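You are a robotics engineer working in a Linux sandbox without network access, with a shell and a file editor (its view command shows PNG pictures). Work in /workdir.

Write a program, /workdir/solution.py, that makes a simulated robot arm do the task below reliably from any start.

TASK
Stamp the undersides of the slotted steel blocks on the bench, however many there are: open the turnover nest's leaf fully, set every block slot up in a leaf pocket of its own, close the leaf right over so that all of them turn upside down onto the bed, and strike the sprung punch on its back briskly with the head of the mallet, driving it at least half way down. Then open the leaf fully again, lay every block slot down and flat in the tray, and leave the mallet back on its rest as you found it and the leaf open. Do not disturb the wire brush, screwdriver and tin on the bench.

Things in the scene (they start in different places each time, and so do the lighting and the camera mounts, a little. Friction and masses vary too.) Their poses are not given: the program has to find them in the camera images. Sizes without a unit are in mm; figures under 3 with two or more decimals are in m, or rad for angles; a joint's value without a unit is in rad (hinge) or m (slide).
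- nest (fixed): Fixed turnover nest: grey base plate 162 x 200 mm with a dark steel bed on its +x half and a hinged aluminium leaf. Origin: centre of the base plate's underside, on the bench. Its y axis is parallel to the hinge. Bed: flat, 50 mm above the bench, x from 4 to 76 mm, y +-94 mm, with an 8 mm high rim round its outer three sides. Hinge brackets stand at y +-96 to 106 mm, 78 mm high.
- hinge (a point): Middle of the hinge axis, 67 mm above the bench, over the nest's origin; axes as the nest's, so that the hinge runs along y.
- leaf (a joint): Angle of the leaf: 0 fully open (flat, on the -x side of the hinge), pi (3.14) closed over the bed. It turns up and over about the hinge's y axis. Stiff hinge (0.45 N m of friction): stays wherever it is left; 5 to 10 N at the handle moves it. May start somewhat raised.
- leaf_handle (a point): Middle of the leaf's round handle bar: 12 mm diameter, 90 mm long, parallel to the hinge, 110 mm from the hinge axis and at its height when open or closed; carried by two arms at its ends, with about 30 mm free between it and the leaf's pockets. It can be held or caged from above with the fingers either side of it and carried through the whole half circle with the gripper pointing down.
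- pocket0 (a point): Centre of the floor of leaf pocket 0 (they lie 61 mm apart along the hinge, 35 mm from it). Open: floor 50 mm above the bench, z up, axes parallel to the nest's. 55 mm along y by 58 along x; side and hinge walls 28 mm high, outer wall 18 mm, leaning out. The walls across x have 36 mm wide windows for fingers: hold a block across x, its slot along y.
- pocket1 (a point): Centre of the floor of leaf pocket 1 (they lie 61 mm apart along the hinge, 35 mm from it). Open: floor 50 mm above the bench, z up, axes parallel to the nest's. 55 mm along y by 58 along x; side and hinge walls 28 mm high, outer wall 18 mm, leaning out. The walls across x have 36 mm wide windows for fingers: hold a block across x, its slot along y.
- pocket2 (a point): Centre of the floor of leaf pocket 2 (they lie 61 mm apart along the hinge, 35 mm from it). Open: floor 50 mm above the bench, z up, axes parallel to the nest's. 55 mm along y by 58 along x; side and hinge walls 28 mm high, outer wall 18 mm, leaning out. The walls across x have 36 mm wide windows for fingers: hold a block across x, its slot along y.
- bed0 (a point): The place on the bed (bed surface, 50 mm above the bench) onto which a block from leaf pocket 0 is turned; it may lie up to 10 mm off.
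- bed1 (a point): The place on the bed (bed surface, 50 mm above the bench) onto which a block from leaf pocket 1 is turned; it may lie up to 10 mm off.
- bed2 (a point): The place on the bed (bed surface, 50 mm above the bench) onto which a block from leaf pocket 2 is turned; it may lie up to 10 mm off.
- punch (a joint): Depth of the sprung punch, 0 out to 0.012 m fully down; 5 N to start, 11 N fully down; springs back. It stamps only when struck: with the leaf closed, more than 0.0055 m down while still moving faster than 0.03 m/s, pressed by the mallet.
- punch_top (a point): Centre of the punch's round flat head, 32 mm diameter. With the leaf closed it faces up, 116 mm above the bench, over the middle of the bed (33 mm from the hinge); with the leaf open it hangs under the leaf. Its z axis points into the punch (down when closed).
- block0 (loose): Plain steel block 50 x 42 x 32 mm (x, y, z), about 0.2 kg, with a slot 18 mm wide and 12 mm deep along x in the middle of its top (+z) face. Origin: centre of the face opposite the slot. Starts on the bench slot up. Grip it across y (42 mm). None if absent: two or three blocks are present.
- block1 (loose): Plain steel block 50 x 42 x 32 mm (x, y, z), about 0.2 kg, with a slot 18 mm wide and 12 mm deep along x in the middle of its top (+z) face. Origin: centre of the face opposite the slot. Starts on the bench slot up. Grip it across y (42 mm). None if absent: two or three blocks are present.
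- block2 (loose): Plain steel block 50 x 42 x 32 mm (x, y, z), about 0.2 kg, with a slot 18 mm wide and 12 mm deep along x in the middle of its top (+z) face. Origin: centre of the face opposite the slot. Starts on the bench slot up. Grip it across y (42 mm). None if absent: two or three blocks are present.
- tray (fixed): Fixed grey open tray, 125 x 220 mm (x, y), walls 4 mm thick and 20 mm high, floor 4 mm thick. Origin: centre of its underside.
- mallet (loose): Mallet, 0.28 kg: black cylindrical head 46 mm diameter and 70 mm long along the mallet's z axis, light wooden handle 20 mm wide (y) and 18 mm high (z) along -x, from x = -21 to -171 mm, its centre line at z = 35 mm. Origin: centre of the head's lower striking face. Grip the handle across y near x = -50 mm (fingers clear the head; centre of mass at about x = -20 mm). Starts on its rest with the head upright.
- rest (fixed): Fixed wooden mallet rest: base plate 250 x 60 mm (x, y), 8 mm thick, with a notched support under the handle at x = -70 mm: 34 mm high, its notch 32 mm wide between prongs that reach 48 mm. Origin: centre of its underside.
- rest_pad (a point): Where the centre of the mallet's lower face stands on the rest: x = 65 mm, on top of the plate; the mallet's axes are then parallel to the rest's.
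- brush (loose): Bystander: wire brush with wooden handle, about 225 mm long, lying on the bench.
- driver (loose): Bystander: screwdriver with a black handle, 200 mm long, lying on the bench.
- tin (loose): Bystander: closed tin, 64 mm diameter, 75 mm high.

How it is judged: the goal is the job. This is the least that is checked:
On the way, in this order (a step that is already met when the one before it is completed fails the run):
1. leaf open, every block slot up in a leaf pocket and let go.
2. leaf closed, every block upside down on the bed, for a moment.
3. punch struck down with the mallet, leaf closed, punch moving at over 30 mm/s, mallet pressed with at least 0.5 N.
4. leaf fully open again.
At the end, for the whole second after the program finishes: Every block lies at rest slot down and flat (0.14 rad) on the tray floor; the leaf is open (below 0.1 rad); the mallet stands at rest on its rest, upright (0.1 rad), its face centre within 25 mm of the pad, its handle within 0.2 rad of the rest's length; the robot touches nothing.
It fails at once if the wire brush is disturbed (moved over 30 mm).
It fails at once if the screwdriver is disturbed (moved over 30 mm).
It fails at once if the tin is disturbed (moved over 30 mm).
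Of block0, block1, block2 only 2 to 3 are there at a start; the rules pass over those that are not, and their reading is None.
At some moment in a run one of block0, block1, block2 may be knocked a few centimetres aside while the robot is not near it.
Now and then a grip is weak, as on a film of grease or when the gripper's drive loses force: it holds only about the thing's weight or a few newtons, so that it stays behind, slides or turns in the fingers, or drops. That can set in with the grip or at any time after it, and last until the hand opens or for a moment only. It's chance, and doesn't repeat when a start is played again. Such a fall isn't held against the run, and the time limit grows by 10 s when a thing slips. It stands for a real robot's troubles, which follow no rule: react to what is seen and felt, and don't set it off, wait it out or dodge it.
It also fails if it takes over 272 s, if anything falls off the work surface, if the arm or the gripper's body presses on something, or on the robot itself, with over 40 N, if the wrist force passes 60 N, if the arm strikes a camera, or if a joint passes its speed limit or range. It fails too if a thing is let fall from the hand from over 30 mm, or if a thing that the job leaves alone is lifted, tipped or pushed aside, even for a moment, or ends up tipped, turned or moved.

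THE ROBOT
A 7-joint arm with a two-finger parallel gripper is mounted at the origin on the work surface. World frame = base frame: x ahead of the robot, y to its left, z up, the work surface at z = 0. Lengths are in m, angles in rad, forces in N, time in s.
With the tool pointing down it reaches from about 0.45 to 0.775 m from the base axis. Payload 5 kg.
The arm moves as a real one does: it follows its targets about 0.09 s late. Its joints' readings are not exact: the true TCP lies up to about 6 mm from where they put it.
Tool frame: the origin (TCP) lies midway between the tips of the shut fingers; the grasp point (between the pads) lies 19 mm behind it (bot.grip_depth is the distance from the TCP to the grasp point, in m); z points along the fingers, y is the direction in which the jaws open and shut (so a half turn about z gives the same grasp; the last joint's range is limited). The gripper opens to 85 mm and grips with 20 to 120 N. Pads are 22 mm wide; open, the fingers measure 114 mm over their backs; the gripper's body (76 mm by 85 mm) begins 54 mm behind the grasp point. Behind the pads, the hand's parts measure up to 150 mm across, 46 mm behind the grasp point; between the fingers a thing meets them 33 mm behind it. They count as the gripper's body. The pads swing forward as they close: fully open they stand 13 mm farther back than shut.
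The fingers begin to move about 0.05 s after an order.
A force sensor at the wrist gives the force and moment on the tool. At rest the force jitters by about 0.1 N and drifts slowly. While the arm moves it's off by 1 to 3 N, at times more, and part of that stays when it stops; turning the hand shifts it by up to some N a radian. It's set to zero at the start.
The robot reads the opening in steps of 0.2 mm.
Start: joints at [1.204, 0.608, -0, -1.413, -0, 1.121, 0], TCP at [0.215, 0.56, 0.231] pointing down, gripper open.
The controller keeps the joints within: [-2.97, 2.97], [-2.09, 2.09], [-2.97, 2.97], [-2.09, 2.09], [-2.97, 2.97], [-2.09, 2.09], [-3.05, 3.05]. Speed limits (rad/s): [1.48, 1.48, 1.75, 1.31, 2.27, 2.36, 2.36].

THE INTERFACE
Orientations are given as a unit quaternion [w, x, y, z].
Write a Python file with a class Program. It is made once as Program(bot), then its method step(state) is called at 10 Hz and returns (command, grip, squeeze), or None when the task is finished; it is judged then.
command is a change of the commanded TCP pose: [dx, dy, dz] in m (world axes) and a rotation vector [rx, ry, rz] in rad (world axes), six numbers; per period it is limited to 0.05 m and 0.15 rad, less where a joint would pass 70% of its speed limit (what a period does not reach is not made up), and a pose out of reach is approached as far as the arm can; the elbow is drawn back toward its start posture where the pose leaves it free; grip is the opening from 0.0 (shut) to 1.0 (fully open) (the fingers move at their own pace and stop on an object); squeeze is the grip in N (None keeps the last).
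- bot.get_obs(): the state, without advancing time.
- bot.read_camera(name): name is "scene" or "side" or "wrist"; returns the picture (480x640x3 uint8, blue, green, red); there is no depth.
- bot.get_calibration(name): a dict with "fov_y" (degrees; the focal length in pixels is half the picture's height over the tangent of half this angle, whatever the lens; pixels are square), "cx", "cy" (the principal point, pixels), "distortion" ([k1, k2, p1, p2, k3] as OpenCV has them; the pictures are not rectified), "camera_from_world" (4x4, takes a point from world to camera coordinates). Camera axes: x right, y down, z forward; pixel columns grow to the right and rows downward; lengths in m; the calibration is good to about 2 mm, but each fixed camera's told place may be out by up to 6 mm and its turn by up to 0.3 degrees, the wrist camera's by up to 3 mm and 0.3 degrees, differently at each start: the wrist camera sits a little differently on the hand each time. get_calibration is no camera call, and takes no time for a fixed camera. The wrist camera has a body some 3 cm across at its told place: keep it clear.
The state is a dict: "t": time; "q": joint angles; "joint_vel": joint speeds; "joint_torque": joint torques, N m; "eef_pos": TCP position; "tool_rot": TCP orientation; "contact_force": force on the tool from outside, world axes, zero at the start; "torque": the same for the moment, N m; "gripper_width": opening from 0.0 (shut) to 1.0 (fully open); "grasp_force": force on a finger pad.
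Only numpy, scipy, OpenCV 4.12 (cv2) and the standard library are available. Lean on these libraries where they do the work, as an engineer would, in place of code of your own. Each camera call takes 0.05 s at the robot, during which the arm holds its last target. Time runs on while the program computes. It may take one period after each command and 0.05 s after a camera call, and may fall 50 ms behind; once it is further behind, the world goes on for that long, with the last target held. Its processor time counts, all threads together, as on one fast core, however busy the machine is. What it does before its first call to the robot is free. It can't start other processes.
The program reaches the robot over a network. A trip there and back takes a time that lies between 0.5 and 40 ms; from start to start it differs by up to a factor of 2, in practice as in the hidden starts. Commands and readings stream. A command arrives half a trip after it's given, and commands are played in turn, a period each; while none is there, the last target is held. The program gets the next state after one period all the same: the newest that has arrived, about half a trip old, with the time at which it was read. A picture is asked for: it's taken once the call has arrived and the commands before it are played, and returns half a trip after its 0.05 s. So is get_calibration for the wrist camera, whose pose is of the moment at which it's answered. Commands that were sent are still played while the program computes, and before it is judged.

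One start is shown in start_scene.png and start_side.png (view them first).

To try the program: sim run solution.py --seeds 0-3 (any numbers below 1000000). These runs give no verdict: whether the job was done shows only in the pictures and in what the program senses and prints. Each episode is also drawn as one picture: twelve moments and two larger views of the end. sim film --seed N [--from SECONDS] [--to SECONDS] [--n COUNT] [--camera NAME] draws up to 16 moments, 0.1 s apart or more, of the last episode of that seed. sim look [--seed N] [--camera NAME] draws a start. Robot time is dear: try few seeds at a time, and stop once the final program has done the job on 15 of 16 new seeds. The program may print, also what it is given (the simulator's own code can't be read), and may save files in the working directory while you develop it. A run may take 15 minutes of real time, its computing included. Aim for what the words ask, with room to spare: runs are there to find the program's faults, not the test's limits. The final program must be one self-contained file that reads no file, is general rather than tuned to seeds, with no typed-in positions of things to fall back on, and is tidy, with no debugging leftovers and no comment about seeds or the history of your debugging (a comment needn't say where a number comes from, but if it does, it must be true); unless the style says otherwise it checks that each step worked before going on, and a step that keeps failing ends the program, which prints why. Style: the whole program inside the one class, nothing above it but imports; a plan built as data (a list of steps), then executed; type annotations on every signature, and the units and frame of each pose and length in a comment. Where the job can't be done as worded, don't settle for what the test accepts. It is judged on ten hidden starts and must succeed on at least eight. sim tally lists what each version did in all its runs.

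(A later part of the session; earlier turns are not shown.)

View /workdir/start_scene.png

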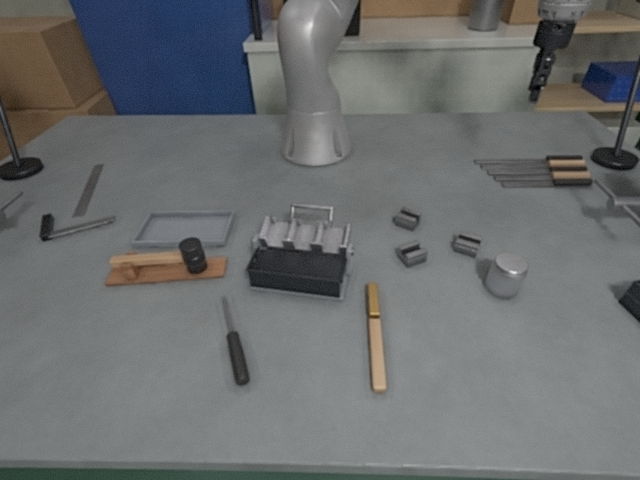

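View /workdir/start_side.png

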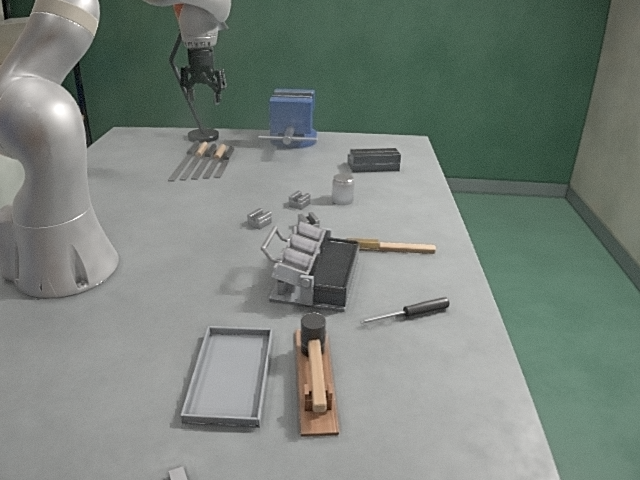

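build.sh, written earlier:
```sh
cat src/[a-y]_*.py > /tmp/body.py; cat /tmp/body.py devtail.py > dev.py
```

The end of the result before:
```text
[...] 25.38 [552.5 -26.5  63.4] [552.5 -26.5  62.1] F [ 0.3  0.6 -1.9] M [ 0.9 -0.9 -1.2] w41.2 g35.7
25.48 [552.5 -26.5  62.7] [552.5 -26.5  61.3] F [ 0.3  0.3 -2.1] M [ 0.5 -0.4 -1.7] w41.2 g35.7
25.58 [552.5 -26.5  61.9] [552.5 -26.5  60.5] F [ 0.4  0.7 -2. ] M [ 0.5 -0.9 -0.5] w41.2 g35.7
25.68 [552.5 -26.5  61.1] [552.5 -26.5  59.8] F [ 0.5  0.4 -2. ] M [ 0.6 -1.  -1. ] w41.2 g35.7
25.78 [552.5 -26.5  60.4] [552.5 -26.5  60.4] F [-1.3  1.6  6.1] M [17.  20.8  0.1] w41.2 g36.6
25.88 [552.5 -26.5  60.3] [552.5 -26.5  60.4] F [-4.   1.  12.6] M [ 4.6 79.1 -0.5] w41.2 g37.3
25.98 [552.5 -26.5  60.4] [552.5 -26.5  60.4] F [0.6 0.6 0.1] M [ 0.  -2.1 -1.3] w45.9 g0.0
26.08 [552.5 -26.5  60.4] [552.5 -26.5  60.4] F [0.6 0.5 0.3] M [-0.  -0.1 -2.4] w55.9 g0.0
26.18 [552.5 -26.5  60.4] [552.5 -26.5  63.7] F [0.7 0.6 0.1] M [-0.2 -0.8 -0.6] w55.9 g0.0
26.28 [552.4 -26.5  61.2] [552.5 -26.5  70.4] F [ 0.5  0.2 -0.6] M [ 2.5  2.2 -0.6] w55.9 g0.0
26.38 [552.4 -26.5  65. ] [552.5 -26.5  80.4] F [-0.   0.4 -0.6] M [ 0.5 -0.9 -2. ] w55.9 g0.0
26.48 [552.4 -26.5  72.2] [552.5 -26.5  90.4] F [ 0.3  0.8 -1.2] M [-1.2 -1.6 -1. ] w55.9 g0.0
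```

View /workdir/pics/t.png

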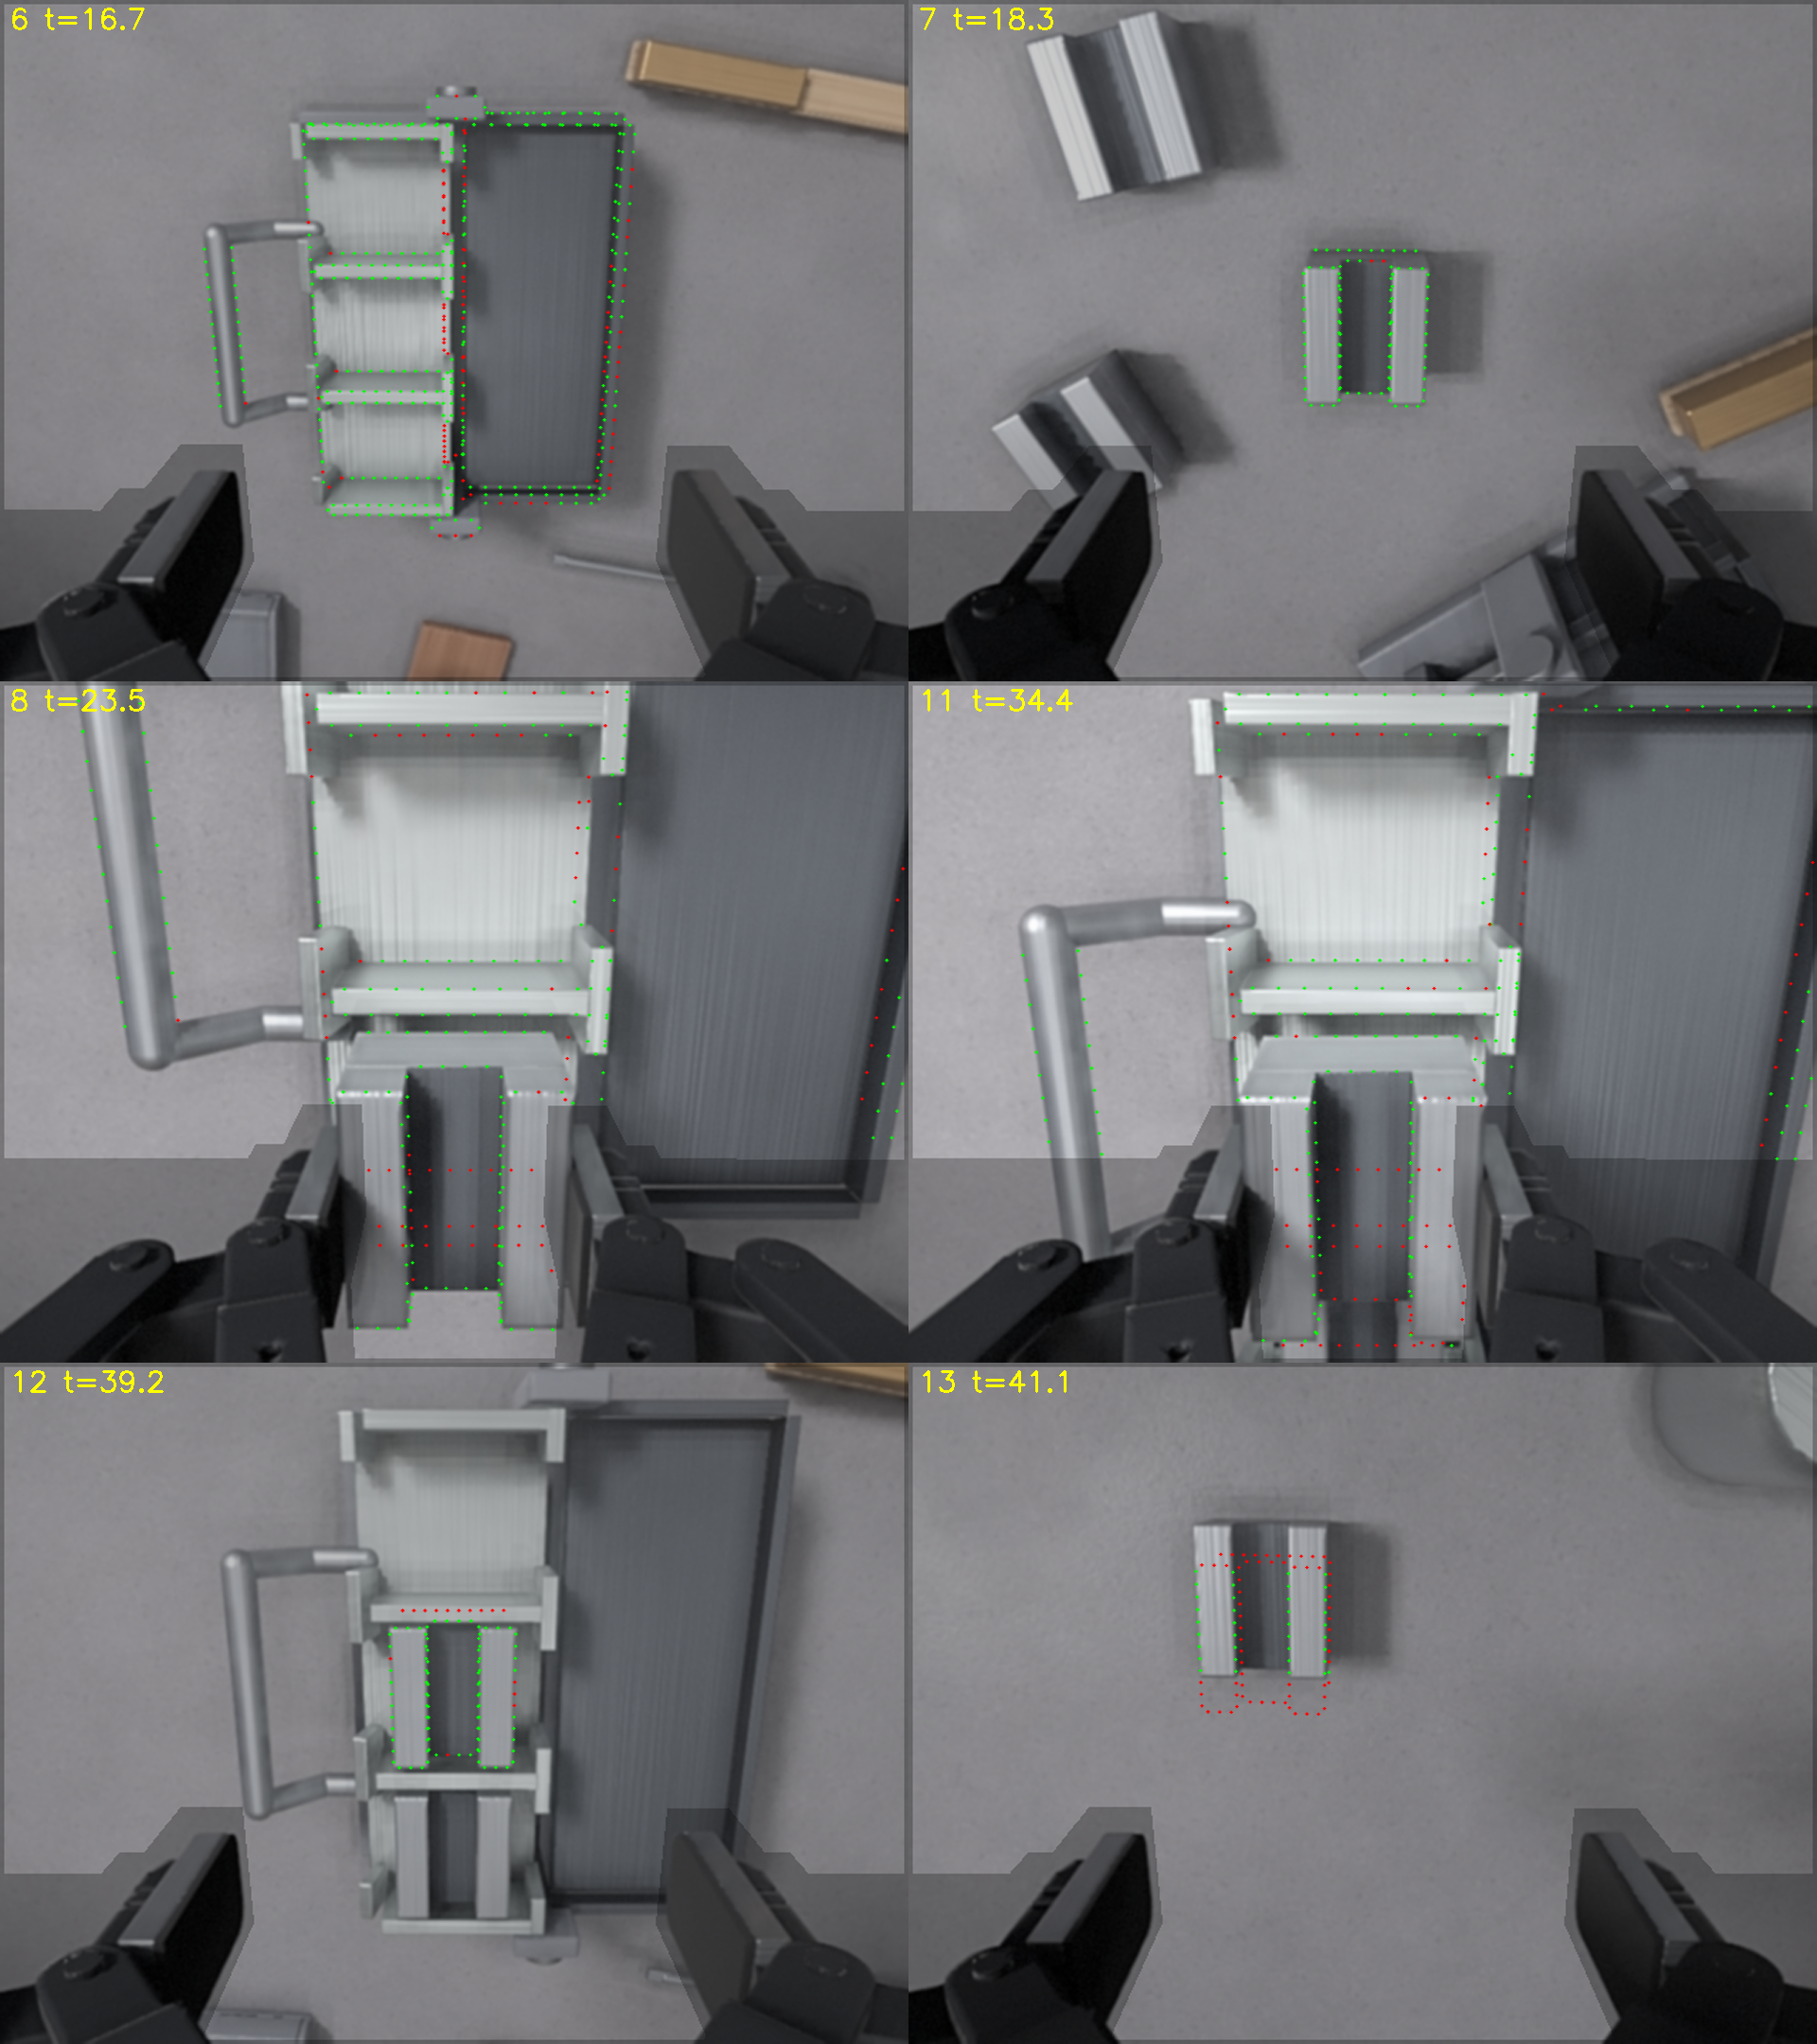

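```bash
cd /workdir; python3 - <<'E'
def sub(f,a,b):
    s=open(f).read(); assert a in s,(f,a); open(f,'w').write(s.replace(a,b))
sub('src/e_task.py',"(0.035, 0.028),","(0.06, 0.06) if block.pose[2,3]<0.04 and block.pose[2,2]>0 else (0.02,0.02),")
sub('src/e_task.py',"(0.004, 0.004, 0.001, 0, 0, 0.1, 0), (7, 4, 2, 2)","(0.004, 0.004, 0, 0, 0, 0.1, 0), (7, 4, 2, 2)")
sub('src/e_task.py',"(0.005, 0.005, 0.001, 0, 0, 0.1, 0)","(0.005, 0.005, 0, 0, 0, 0.1, 0)")
sub('src/e_task.py',"""        self.blocks[number] = max(fits, key=self.score_of)
""","""        self.blocks[number] = max(fits, key=self.score_of)
        if self.blocks[number].score < 0.3:
            raise RuntimeError
""")
sub('src/e_task.py',"-0.014), 0.012, 15, unloaded)","-0.014), 0.006, 12, unloaded)")
sub('src/c_vision.py',"""((-0.013, 0.013), (half - 0.001, half + 0.011), (tip - 0.042, tip)),
                          ((-0.02, 0.02), (half - 0.003, 0.075), (-0.085, tip - 0.036)),
                          ((-0.01, 0.01), (half, half + 0.018), (tip - 0.042, tip - 0.012))):""","""((-0.011, 0.011), (half, half + 0.009), (tip - 0.04, tip)),
                          ((-0.014, 0.016), (half + 0.001, 0.07), (-0.085, tip - 0.04)),
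                          ((-0.008, 0.008), (half + 0.004, half + 0.017), (tip - 0.04, tip - 0.012))):""")
sub('src/c_vision.py',"opening / 2, 0.002 - self","opening / 2 + 0.0005, 0.001 - self")
sub('src/d_motion.py',"""        yield from self.set_fingers(0.0, squeeze)
""","""        self.squeeze = 20
        for self.opening in (width + 0.01, width + 0.005, width + 0.002, width - 0.001):
            yield from self.wait(1)
        yield from self.wait(1)
        yield from self.set_fingers(0.0, squeeze)
""")
E
sh build.sh; time sim run dev.py --seeds 1
```

```text
seed 1: stopped at 62.25 s: the force at the wrist passed 60 N (62.25 s, 2.5 s of it while the program computed)
  peaks (forces smoothed over 0.04 s; joint_speed as a share of its limit): {'wrist_N': 62.35, 'joint_speed': 0.54}
  printed:
    key 7561
    0.0 #0 pads | [213.7, 561.0, 233.7] y1.20 up[-0.0, -0.0, -1.0] a0.000 s0.87
    6.1 #4 base | [575.9, 39.1, 0.0] y0.18 up a0.000 s0.47 | [654.7, 52.0, 0.0] y-2.98 up a0.000 s0.30 | [437.8, -283.6, 0.0] y0.11 up a0.000 s0.24
    6.1 #4 tray | [451.1, -289.8, 0.0] y0.11 up a0.000 s0.54 | [443.4, -221.6, 0.0] y0.11 up a0.000 s0.24
    6.1 #4 mallet | [619.5, -238.7, 8.0] y1.51 up a0.000 s0.66 | [608.1, -432.0, 8.0] y-1.63 up a0.000 s0.52 | [587.6, -418.7, 8.0] y-1.63 up a0.000 s0.45
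    6.1 #4 block | [510.3, 365.8, 16.0] y1.36 up a0.000 s0.71 | [549.7, 264.0, 16.0] y1.11 up a0.000 s0.64 | [435.3, 267.0, 16.0] y1.63 up a0.000 s0.59 | [539.6, 359.4, 16.0] y1.36 up a0.000 s0.52
    10.3 #5 nest | [576.5, 39.4, 1.9] y0.17 up a0.175 s0.57
    17.8 #6 nest | [576.5, 39.6, 1.5] y0.17 up a0.002 s0.60
    19.4 #7 block | [550.1, 264.6, 16.0] y1.12 up a0.000 s0.65 | [578.5, 254.2, 16.0] y1.12 up a0.000 s0.24 | [569.1, 260.0, 16.0] y1.18 up a0.000 s0.23 | [522.9, 277.4, 16.0] y1.12 up a0.000 s0.25
    25.1 #8 held | [552.3, -25.2, 105.5] y1.76 up[0.0, -0.02, 1.0] a0.000 s0.64 | [552.5, -26.5, 103.4] y1.74 up a0.000 s0.65
    25.1 #8 nest2 | [577.6, 39.9, 1.5] y0.17 up a0.000 s0.42
    27.8 #8 touch True -0.0019
    29.7 #9 block | [551.4, -25.1, 67.5] y1.75 up a0.000 s0.64 | [540.2, -29.4, 67.5] y1.76 up a0.000 s0.46 | [562.8, -21.2, 67.5] y1.75 up a0.000 s0.35
    31.6 #10 block | [436.7, 266.9, 16.0] y1.62 up a0.000 s0.66 | [425.0, 266.2, 16.0] y1.63 up a0.000 s0.46 | [466.5, 268.4, 16.0] y1.62 up a0.000 s0.31 | [448.4, 271.6, 16.0] y1.63 up a0.000 s0.36
    36.8 #11 held | [541.8, 34.5, 105.2] y1.75 up a0.000 s0.56 | [541.9, 33.5, 103.4] y1.74 up a0.000 s0.66
    36.8 #11 nest2 | [577.4, 39.7, 1.5] y0.17 up a0.000 s0.49
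    39.4 #11 touch True -0.0013
    41.3 #12 block | [540.9, 34.4, 67.5] y1.75 up a0.000 s0.68 | [529.4, 30.7, 67.5] y1.76 up a0.000 s0.41 | [558.6, 40.0, 67.5] y1.75 up a0.000 s0.24
    43.2 #13 block | [484.2, 406.4, 16.0] y1.35 up a0.000 s0.57 | [495.7, 403.8, 16.0] y1.34 up a0.000 s0.38 | [472.8, 409.0, 16.0] y1.35 up a0.000 s0.43 | [513.4, 400.0, 16.0] y1.35 up a0.000 s0.33
    48.8 #14 held | [531.2, 94.4, 105.7] y1.76 up[-0.0, -0.03, 1.0] a0.000 s0.54 | [531.4, 93.6, 103.4] y1.74 up a0.000 s0.57
    48.8 #14 nest2 | [577.2, 39.9, 1.5] y0.17 up a0.000 s0.28
    51.4 #14 touch True -0.0021
    53.3 #15 block | [530.3, 94.5, 67.5] y1.75 up a0.000 s0.70 | [519.1, 90.6, 67.5] y1.75 up a0.000 s0.39 | [549.4, 95.5, 67.5] y1.71 up a0.000 s0.28
    62 s: 'close the leaf', try 1: the hand ran into something.
seed 1 drawn, picture: /workdir/pics/film_10_1.png
1 run

real	0m39.075s
user	0m0.028s
sys	0m0.005s
```

```bash
cd /workdir; sim film --seed 1 --from 55.5 --to 62.25 --n 12 --camera side; sed -i 's/if r is None or (st\[.t.\]>262 and len(s.log)%30==0):/if r is None or np.linalg.norm(st["contact_force"])>33 or (st["t"]>262 and len(s.log)%30==0):/' devtail.py
```

```text
picture: /workdir/pics/part_0_1.png
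```

View /workdir/pics/part_0_1.png

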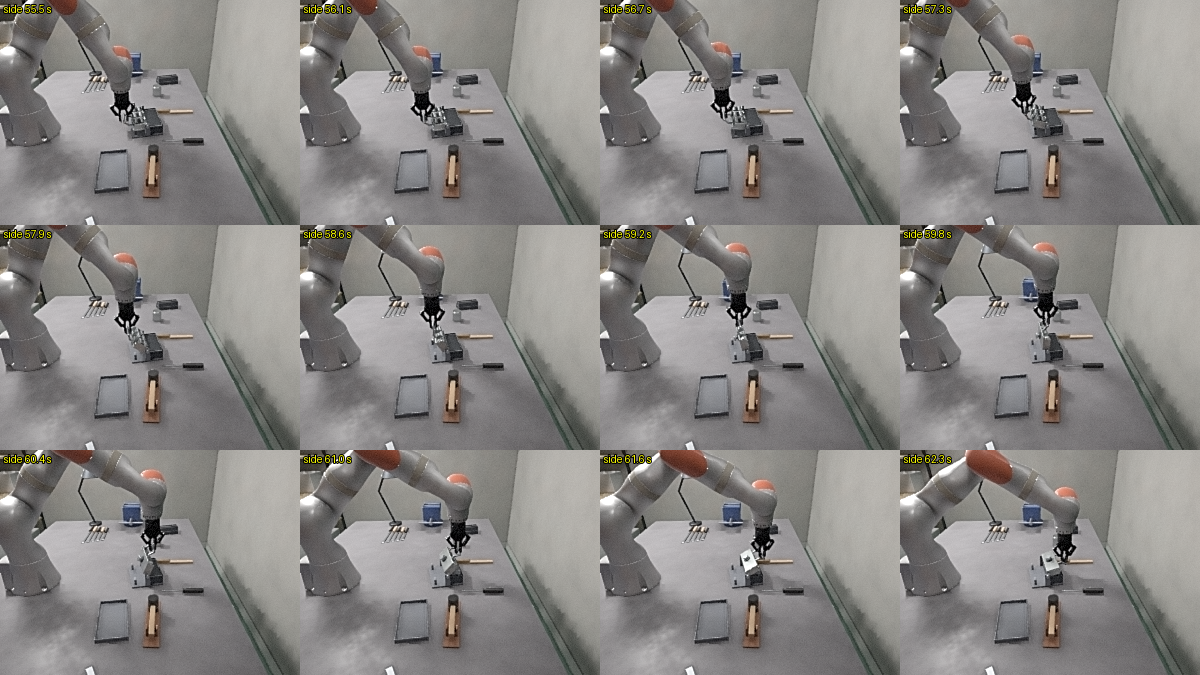

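```bash
cd /workdir; sh build.sh; sim run dev.py --seeds 1 | tail -4; python3 lg.py 7561 55.5 63
```

```text
    73 s: 'close the leaf', try 4: the hand ran into something.
    Stopped: 'close the leaf' failed 4 times.
seed 1 drawn, picture: /workdir/pics/film_11_1.png
1 run
55.54 [468.2  20.6  49.7] [468.2  20.6  49.7] F [0.  0.9 0.5] M [ 0.3  1.3 -2.5] w14.3 g0.0
55.64 [468.9  20.7  49.9] [468.2  20.6  49.7] F [10.1  3.4 -5. ] M [  47.3 -166.1   -1.6] w11.4 g10.2
55.74 [468.9  20.7  49.9] [468.2  20.6  49.7] F [ 8.6  2.5 -3.9] M [  37.4 -163.6   -3.4] w11.2 g14.3
55.84 [469.   20.7  49.9] [468.2  20.6  49.7] F [ 8.4  2.7 -3.2] M [  39.9 -157.3   -1.3] w11.0 g24.3
55.94 [469.   20.7  49.9] [468.2  20.6  49.7] F [ 8.4  2.6 -3.1] M [  36.4 -159.8   -3.9] w11.0 g24.3
56.04 [469.   20.7  49.9] [468.4  20.7  53. ] F [ 8.4  2.6 -3.1] M [  38.9 -160.5   -3.4] w11.0 g24.3
56.14 [468.9  20.8  50.6] [468.8  20.7  56.2] F [  9.3   2.3 -10.2] M [  34.  -168.5   -1.9] w11.0 g24.3
56.24 [469.   20.8  53.4] [469.4  20.8  60.5] F [  7.4   1.4 -10.8] M [  25.9 -119.4   -2.9] w11.0 g24.2
56.34 [469.1  20.8  56.9] [470.1  21.   65.8] F [  4.1   1.5 -10.4] M [ 24.2 -80.5  -1.7] w11.0 g24.4
56.44 [469.5  20.9  61.3] [471.1  21.1  71.1] F [  2.7   1.1 -11.1] M [ 15.9 -33.2  -3.3] w11.0 g24.3
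56.54 [470.1  21.   66.4] [472.3  21.3  76.4] F [  0.7   0.4 -11. ] M [ 6.2  5.7 -0.9] w11.0 g24.3
56.64 [470.9  21.2  71.7] [473.7  21.6  81.6] F [ -1.2   0.3 -10.8] M [-1.2 34.2 -2.1] w11.0 g24.3
56.74 [472.   21.4  76.9] [475.4  21.9  86.7] F [ -2.2   0.8 -10. ] M [-7.  65.6 -1.4] w11.0 g24.3
56.84 [473.3  21.6  82. ] [477.3  22.2  91.7] F [-4.9 -0.2 -8.8] M [-16.9 109.8  -1.3] w11.0 g24.4
56.94 [474.8  21.9  87. ] [479.4  22.6  96.7] F [-6.9 -0.9 -8.2] M [-24.  155.9  -0.1] w10.8 g24.4
57.04 [476.5  22.2  92. ] [481.8  23.  101.5] F [-9.6 -1.5 -7.1] M [-34.7 210.   -2.4] w10.8 g24.4
57.14 [478.4  22.5  96.9] [484.2  23.4 106.3] F [-12.9  -2.   -5.8] M [-47.5 267.2  -2. ] w10.8 g24.5
57.24 [480.5  22.9 101.7] [486.8  23.9 111. ] F [-15.   -1.7  -4.4] M [-52.4 306.4  -1.3] w10.8 g24.7
57.34 [482.9  23.3 106.5] [489.7  24.4 115.7] F [-16.2  -1.8  -2.6] M [-55.6 347.5  -3.6] w10.8 g24.7
57.44 [485.5  23.8 111.2] [492.6  24.9 120.2] F [-17.9  -2.2  -0.7] M [-57.2 372.   -0.3] w10.8 g24.7
57.54 [488.3  24.3 115.8] [495.9  25.5 124.6] F [-18.   -1.9   0.5] M [-57.4 385.8  -1.3] w10.8 g24.7
57.64 [491.3  24.8 120.3] [499.3  26.1 128.9] F [-18.5  -2.2   2.1] M [-57.4 394.9  -2.4] w10.8 g24.8
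57.74 [494.6  25.4 124.7] [502.9  26.7 133. ] F [-18.6  -1.4   3.3] M [-52.3 401.7  -3. ] w10.8 g24.8
57.84 [498.  26. 129.] [506.7  27.4 137. ] F [-18.8  -2.    5.1] M [-50.8 410.4  -1.3] w10.8 g24.8
57.94 [501.7  26.6 133.2] [510.7  28.1 140.8] F [-19.1  -1.7   5.7] M [-45.7 403.2  -4.1] w10.8 g24.7
58.04 [505.6  27.3 137.2] [515.   28.8 144.5] F [-19.7  -1.2   7.1] M [-40.7 406.1  -2. ] w10.8 g24.7
58.14 [509.8  28.1 141. ] [519.4  29.6 147.9] F [-18.   -1.6   7.9] M [-35.1 393.4  -4.7] w10.8 g24.6
58.24 [514.1  28.8 144.7] [524.   30.4 151.1] F [-17.8  -0.5   7.6] M [-26.5 379.8  -3.2] w10.8 g24.5
58.34 [518.6  29.6 148.1] [528.8  31.2 154.1] F [-18.   -0.2  10.5] M [-26.8 388.1  -3.3] w10.8 g24.6
58.44 [523.3  30.5 151.3] [533.7  32.1 156.9] F [-17.5  -0.3  11.3] M [-16.7 374.5  -2.3] w10.8 g24.4
58.54 [528.2  31.3 154.3] [538.8  33.  159.2] F [-16.5  -0.2  12.4] M [-12.9 361.7  -3.2] w10.8 g24.6
58.64 [533.3  32.2 157.1] [544.2  33.9 161. ] F [-16.2  -0.3  14. ] M [ -5.6 355.6  -5.3] w10.8 g24.6
58.74 [538.7  33.1 159.4] [549.7  34.9 162.5] F [-13.3   0.1  11.4] M [ -6.9 302.5   0.5] w10.8 g25.5
58.84 [544.1  34.1 161.2] [555.2  35.9 163.7] F [-13.3   0.2  13.8] M [-10.5 311.3  -2.8] w10.8 g26.0
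58.94 [549.7  35.1 162.6] [560.7  36.8 164.6] F [-9.3  1.3  4.6] M [  1.7 214.4   0.2] w10.8 g25.7
59.04 [555.3  36.  163.8] [566.3  37.8 165.3] F [-9.6  0.3  8.4] M [  1.3 221.3   1.1] w10.8 g26.1
59.14 [560.9  37.  164.6] [572.   38.8 165.6] F [-9.8  0.9  9.3] M [  0.2 236.7  -0.8] w10.8 g26.3
59.24 [566.6  38.  165.3] [577.6  39.8 165.7] F [-6.1  1.3 -2.1] M [ 10.9 147.1  -1.5] w10.8 g25.1
59.34 [572.2  39.  165.6] [583.3  40.8 165.5] F [-7.7  0.3  2.2] M [ -8.2 172.9  -2.4] w10.8 g26.0
59.44 [577.9  39.9 165.6] [588.9  41.8 165. ] F [-7.2 -0.1  3.1] M [ -4.  166.9  -0.8] w10.8 g26.0
59.54 [583.6  40.9 165.4] [594.5  42.8 164.3] F [-6.5  0.8  4.8] M [ -4.5 161.1  -1.3] w10.8 g26.2
59.64 [589.2  41.9 164.9] [600.   43.7 163.2] F [-5.9  0.7  5.8] M [ -6.7 157.7  -1.2] w10.8 g26.3
59.74 [594.8  42.9 164.1] [605.5  44.7 161.9] F [-6.2  0.9  5.2] M [ -5.  152.3  -1.6] w10.8 g26.3
59.84 [600.4  43.9 163. ] [610.9  45.6 160.3] F [-6.5  0.6  4.9] M [ -7.5 150.6  -0.8] w10.8 g26.3
59.94 [606.   44.8 161.7] [616.3  46.6 158.5] F [-4.4 -0.1  3.2] M [ -4.6 122.8   0.2] w10.8 g26.1
60.04 [611.4  45.8 160. ] [621.5  47.5 156.3] F [-5.7 -0.2  3.6] M [ -9.2 127.5  -0.7] w10.8 g26.2
60.14 [616.6  46.7 158.1] [626.6  48.4 154. ] F [-5.7  0.2  2.6] M [ -8.7 131.2  -3. ] w10.8 g26.1
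60.24 [622.   47.6 156. ] [631.7  49.3 151.3] F [-4.5 -0.   0.7] M [-14.7 136.8  -1.4] w10.8 g25.5
60.34 [627.1  48.5 153.6] [636.5  50.1 148.4] F [-1.2  0.4  6.2] M [ 2.  79.9 -2.5] w10.8 g26.1
60.44 [632.1  49.4 150.9] [641.3  50.9 145.3] F [-4.6 -0.3  4.2] M [ -5.9 102.9  -0.7] w10.8 g26.0
60.54 [637.   50.2 148. ] [645.8  51.7 141.9] F [-3.7  0.3  2.6] M [-2.6 90.2 -0.4] w10.8 g25.9
60.64 [641.7  51.1 144.8] [650.2  52.5 138.4] F [-0.8  0.9  5.6] M [ 6.4 67.  -2.7] w10.8 g25.9
60.74 [646.2  51.9 141.4] [654.4  53.3 134.6] F [-4.2  0.7  3. ] M [-1.6 88.9 -0.2] w10.8 g26.1
60.84 [650.5  52.6 137.8] [658.5  54.  130.5] F [-4.7  0.4  3.7] M [ -9.8 123.3  -2.3] w10.8 g26.1
60.94 [654.7  53.4 134. ] [662.3  54.6 126.3] F [-3.8  0.8  4.9] M [ 2.1 73.1 -1.4] w10.8 g26.3
61.04 [658.8  54.1 129.9] [665.9  55.3 121.9] F [-4.5  0.4  3.5] M [ -3.4 114.3  -0.9] w10.8 g25.8
61.14 [662.5  54.7 125.7] [669.3  55.9 117.4] F [-1.7  1.3  3.8] M [ 4.1 75.6 -3.4] w10.8 g25.6
61.24 [666.1  55.4 121.3] [672.5  56.4 112.6] F [-4.6  0.2  2.8] M [ -4.9 117.   -3.1] w10.8 g25.5
61.34 [669.5  56.  116.6] [675.4  56.9 107.7] F [-4.8  0.   2.7] M [ -6.5 119.2  -1.6] w10.8 g25.2
61.44 [672.5  56.5 111.8] [678.1  57.4 102.7] F [-4.3 -0.2  2.5] M [ -5.2 122.2  -1.4] w10.8 g25.0
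61.54 [675.3  57.  106.9] [680.5  57.8  97.5] F [-5.9 -0.1  2.1] M [ -9.4 145.9  -4. ] w10.8 g24.8
61.64 [677.8  57.4 101.7] [682.6  58.2  92.2] F [-8.2 -0.3  1.2] M [-15.4 181.6  -3. ] w10.8 g24.7
61.74 [680.   57.8  96.5] [684.3  58.5  86.8] F [-9.2 -1.   0.8] M [-22.6 221.2  -3.2] w10.8 g24.6
61.84 [681.9  58.1  91.1] [685.7  58.7  81.2] F [-8.6 -0.6  1.3] M [-20.7 222.4  -3.5] w10.8 g24.4
61.94 [683.5  58.4  85.6] [686.7  58.9  75.6] F [-18.9  -1.2  23.6] M [-47.1 389.6  -4.9] w10.8 g26.8
62.04 [684.1  58.4  81. ] [686.7  58.9  75.6] F [-34.6  -5.9  31.4] M [-134.3  801.1   -1.7] w10.8 g30.1
62.14 [685.1  58.5  76.4] [686.7  58.9  75.6] F [ 0.3  0.3 -0. ] M [-3.3 13.5  0.4] w15.5 g0.7
62.24 [686.7  58.9  75.7] [686.7  58.9  75.6] F [0.4 0.7 0.3] M [-0.1  0.9 -1.4] w22.9 g0.0
62.34 [686.7  58.9  75.6] [686.7  58.9  78.4] F [0.4 0.5 0.2] M [ 0.9 -1.5  0. ] w22.9 g0.0
62.44 [686.7  58.9  76.3] [686.7  58.9  84. ] F [ 0.6  0.2 -0.8] M [ 0.5 -0.2 -0.7] w22.9 g0.0
62.54 [686.7  58.9  79.5] [686.7  58.9  92.3] F [ 0.2  0.5 -0.3] M [ 0.2  0.2 -0.4] w22.9 g0.0
62.64 [686.7  58.9  85.5] [686.7  58.9 100.6] F [ 0.1  0.3 -0.8] M [-0.6 -0.9 -0.1] w22.9 g0.0
62.74 [686.7  58.9  93.5] [686.7  58.9 109. ] F [ 0.2  0.2 -0.7] M [ 0.9 -0.6 -0.1] w22.9 g0.0
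62.84 [686.8  58.9 101.9] [686.7  58.9 117.3] F [ 0.6  0.6 -0.6] M [ 1.8 -1.6 -0.6] w22.9 g0.0
62.94 [686.8  58.9 110.2] [686.7  58.9 122.9] F [0.2 0.3 0.4] M [ 1.6 -1.7 -1.5] w22.9 g0.0
```

```bash
cd /workdir; sim film --seed 1 --from 60 --to 64 --n 12 --camera wrist; python3 lg.py 7561 63 74 | awk '{print}' | grep -v "g0.0" | head -50
```

View /workdir/pics/film_11_1.png

```text
picture: /workdir/pics/part_1_1.png
65.04 [682.9  58.2  74.8] [682.1  58.1  74.5] F [12.1  2.5  0.3] M [  34.7 -201.7   -1.5] w11.4 g10.5
65.14 [682.9  58.3  74.8] [682.1  58.1  74.5] F [10.4  2.2 -1.1] M [  35.9 -198.9   -2.7] w11.2 g14.8
65.24 [682.9  58.3  74.9] [682.1  58.1  74.5] F [10.6  2.2 -0.7] M [  35.4 -197.1   -1.4] w11.0 g24.3
65.34 [682.9  58.3  74.9] [682.1  58.1  74.5] F [10.4  2.5 -0.2] M [  35.8 -198.    -3.2] w11.0 g24.3
65.44 [682.9  58.3  74.9] [682.9  58.2  72. ] F [10.3  2.2 -0.4] M [  38.1 -198.3   -0.8] w11.0 g24.3
65.54 [683.1  58.3  74.4] [683.4  58.3  69.5] F [ 3.1  1.8 13.6] M [ 21.9 -54.5  -1.2] w11.0 g25.5
65.64 [683.5  58.4  72.9] [683.4  58.3  69.5] F [-10.8   0.5  43.2] M [ -8.2 225.5  -4.5] w11.0 g28.6
68.64 [683.2  58.3  69.4] [683.1  58.3  69.4] F [1.4 0.7 0.5] M [  3.6 -20.3  -1.4] w11.4 g12.7
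68.74 [683.2  58.3  69.5] [683.1  58.3  69.4] F [1.3 0.9 0.5] M [  5.  -14.9  -2.4] w11.4 g15.6
68.84 [683.2  58.3  69.5] [683.1  58.3  69.4] F [1.  0.7 0.4] M [  3.4 -12.5  -2.9] w11.0 g24.3
68.94 [683.2  58.3  69.5] [683.1  58.3  69.4] F [1.2 0.7 0.6] M [  3.4 -11.6  -2.9] w11.0 g24.3
69.04 [683.2  58.3  69.5] [683.5  58.4  67. ] F [1.2 0.9 0.7] M [  3.  -11.8  -0.7] w11.0 g24.3
69.14 [683.3  58.3  69.1] [683.8  58.4  64.5] F [-5.3 -0.  16.5] M [ -8.4 112.2  -0.6] w11.0 g25.6
69.24 [683.6  58.4  67.8] [683.8  58.4  64.5] F [-16.8  -1.8  38.3] M [-48.2 310.6  -2.4] w11.0 g28.1
72.34 [683.3  58.3  64.4] [683.9  58.4  64.5] F [-9.  -1.4  6.3] M [-22.1 160.7  -1.3] w11.4 g12.9
72.44 [683.3  58.3  64.5] [683.9  58.4  64.5] F [-7.6 -1.   4.9] M [-23.4 151.8  -1.5] w11.4 g16.5
72.54 [683.3  58.3  64.5] [683.9  58.4  64.5] F [-7.7 -0.8  4.9] M [-21.6 155.8  -3.1] w11.2 g24.3
72.64 [683.3  58.3  64.5] [683.9  58.4  64.5] F [-7.7 -1.   5.1] M [-23.7 156.5  -1.1] w11.2 g24.3
72.74 [683.3  58.3  64.5] [683.8  58.4  62.2] F [-7.7 -0.8  5.1] M [-24.6 155.8  -2.6] w11.2 g24.3
72.84 [683.4  58.3  64.1] [683.6  58.4  59.9] F [-10.8  -0.5  18.2] M [-24.4 215.7  -4.3] w11.2 g25.2
72.94 [683.6  58.3  62.9] [683.2  58.3  57.5] F [-16.7  -2.3  35.1] M [-46.7 317.2  -2.2] w11.2 g26.9
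73.04 [683.6  58.3  60.8] [683.2  58.3  57.5] F [-13.4  -2.3  40. ] M [-48.  248.4  -4.7] w11.2 g28.0
```

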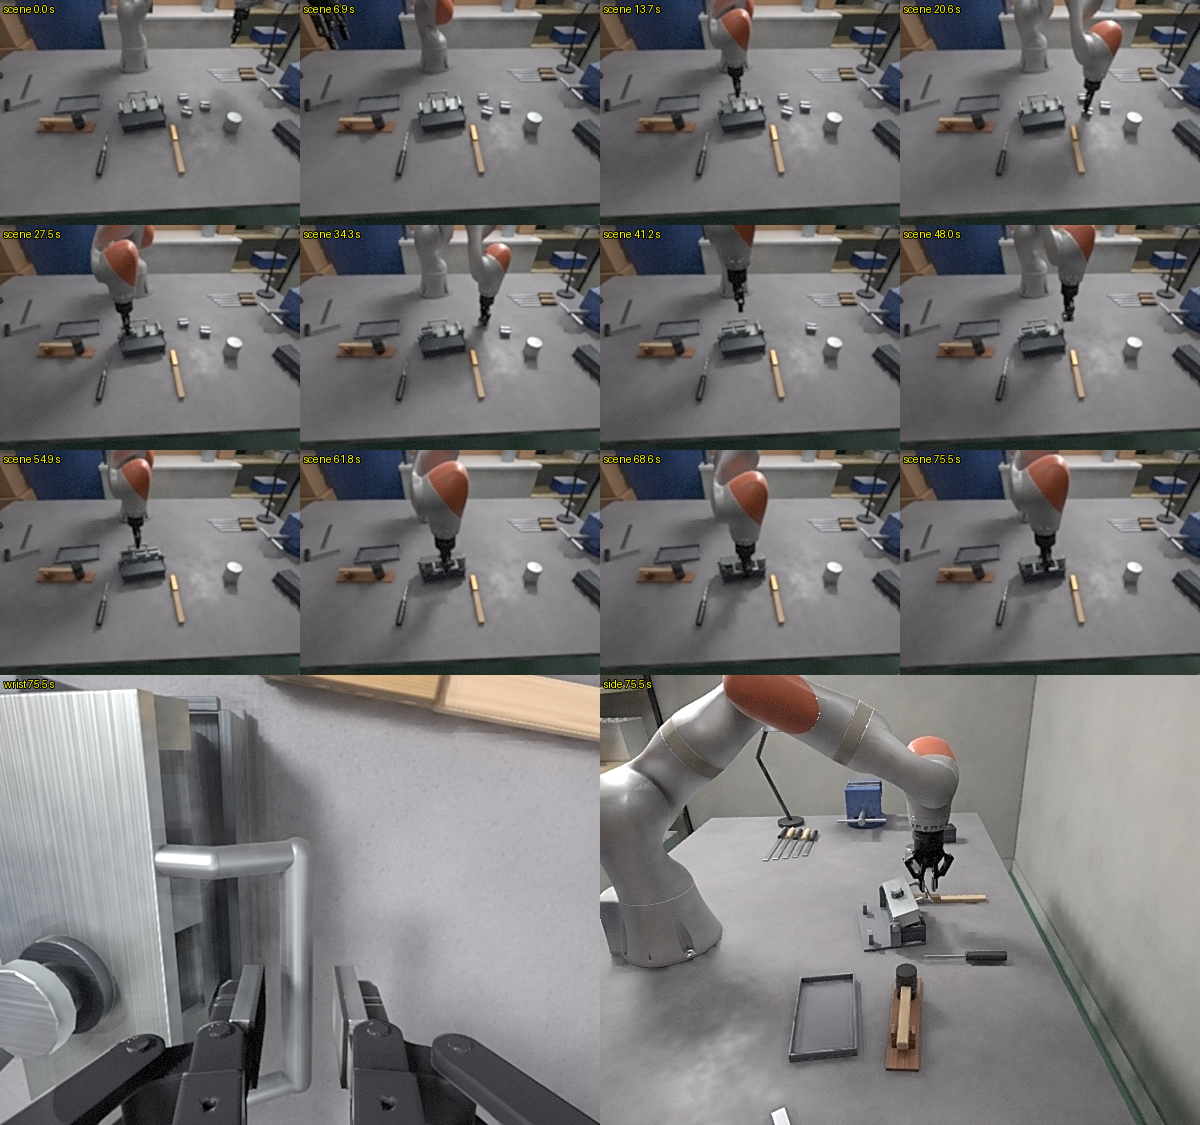

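View /workdir/pics/part_1_1.png

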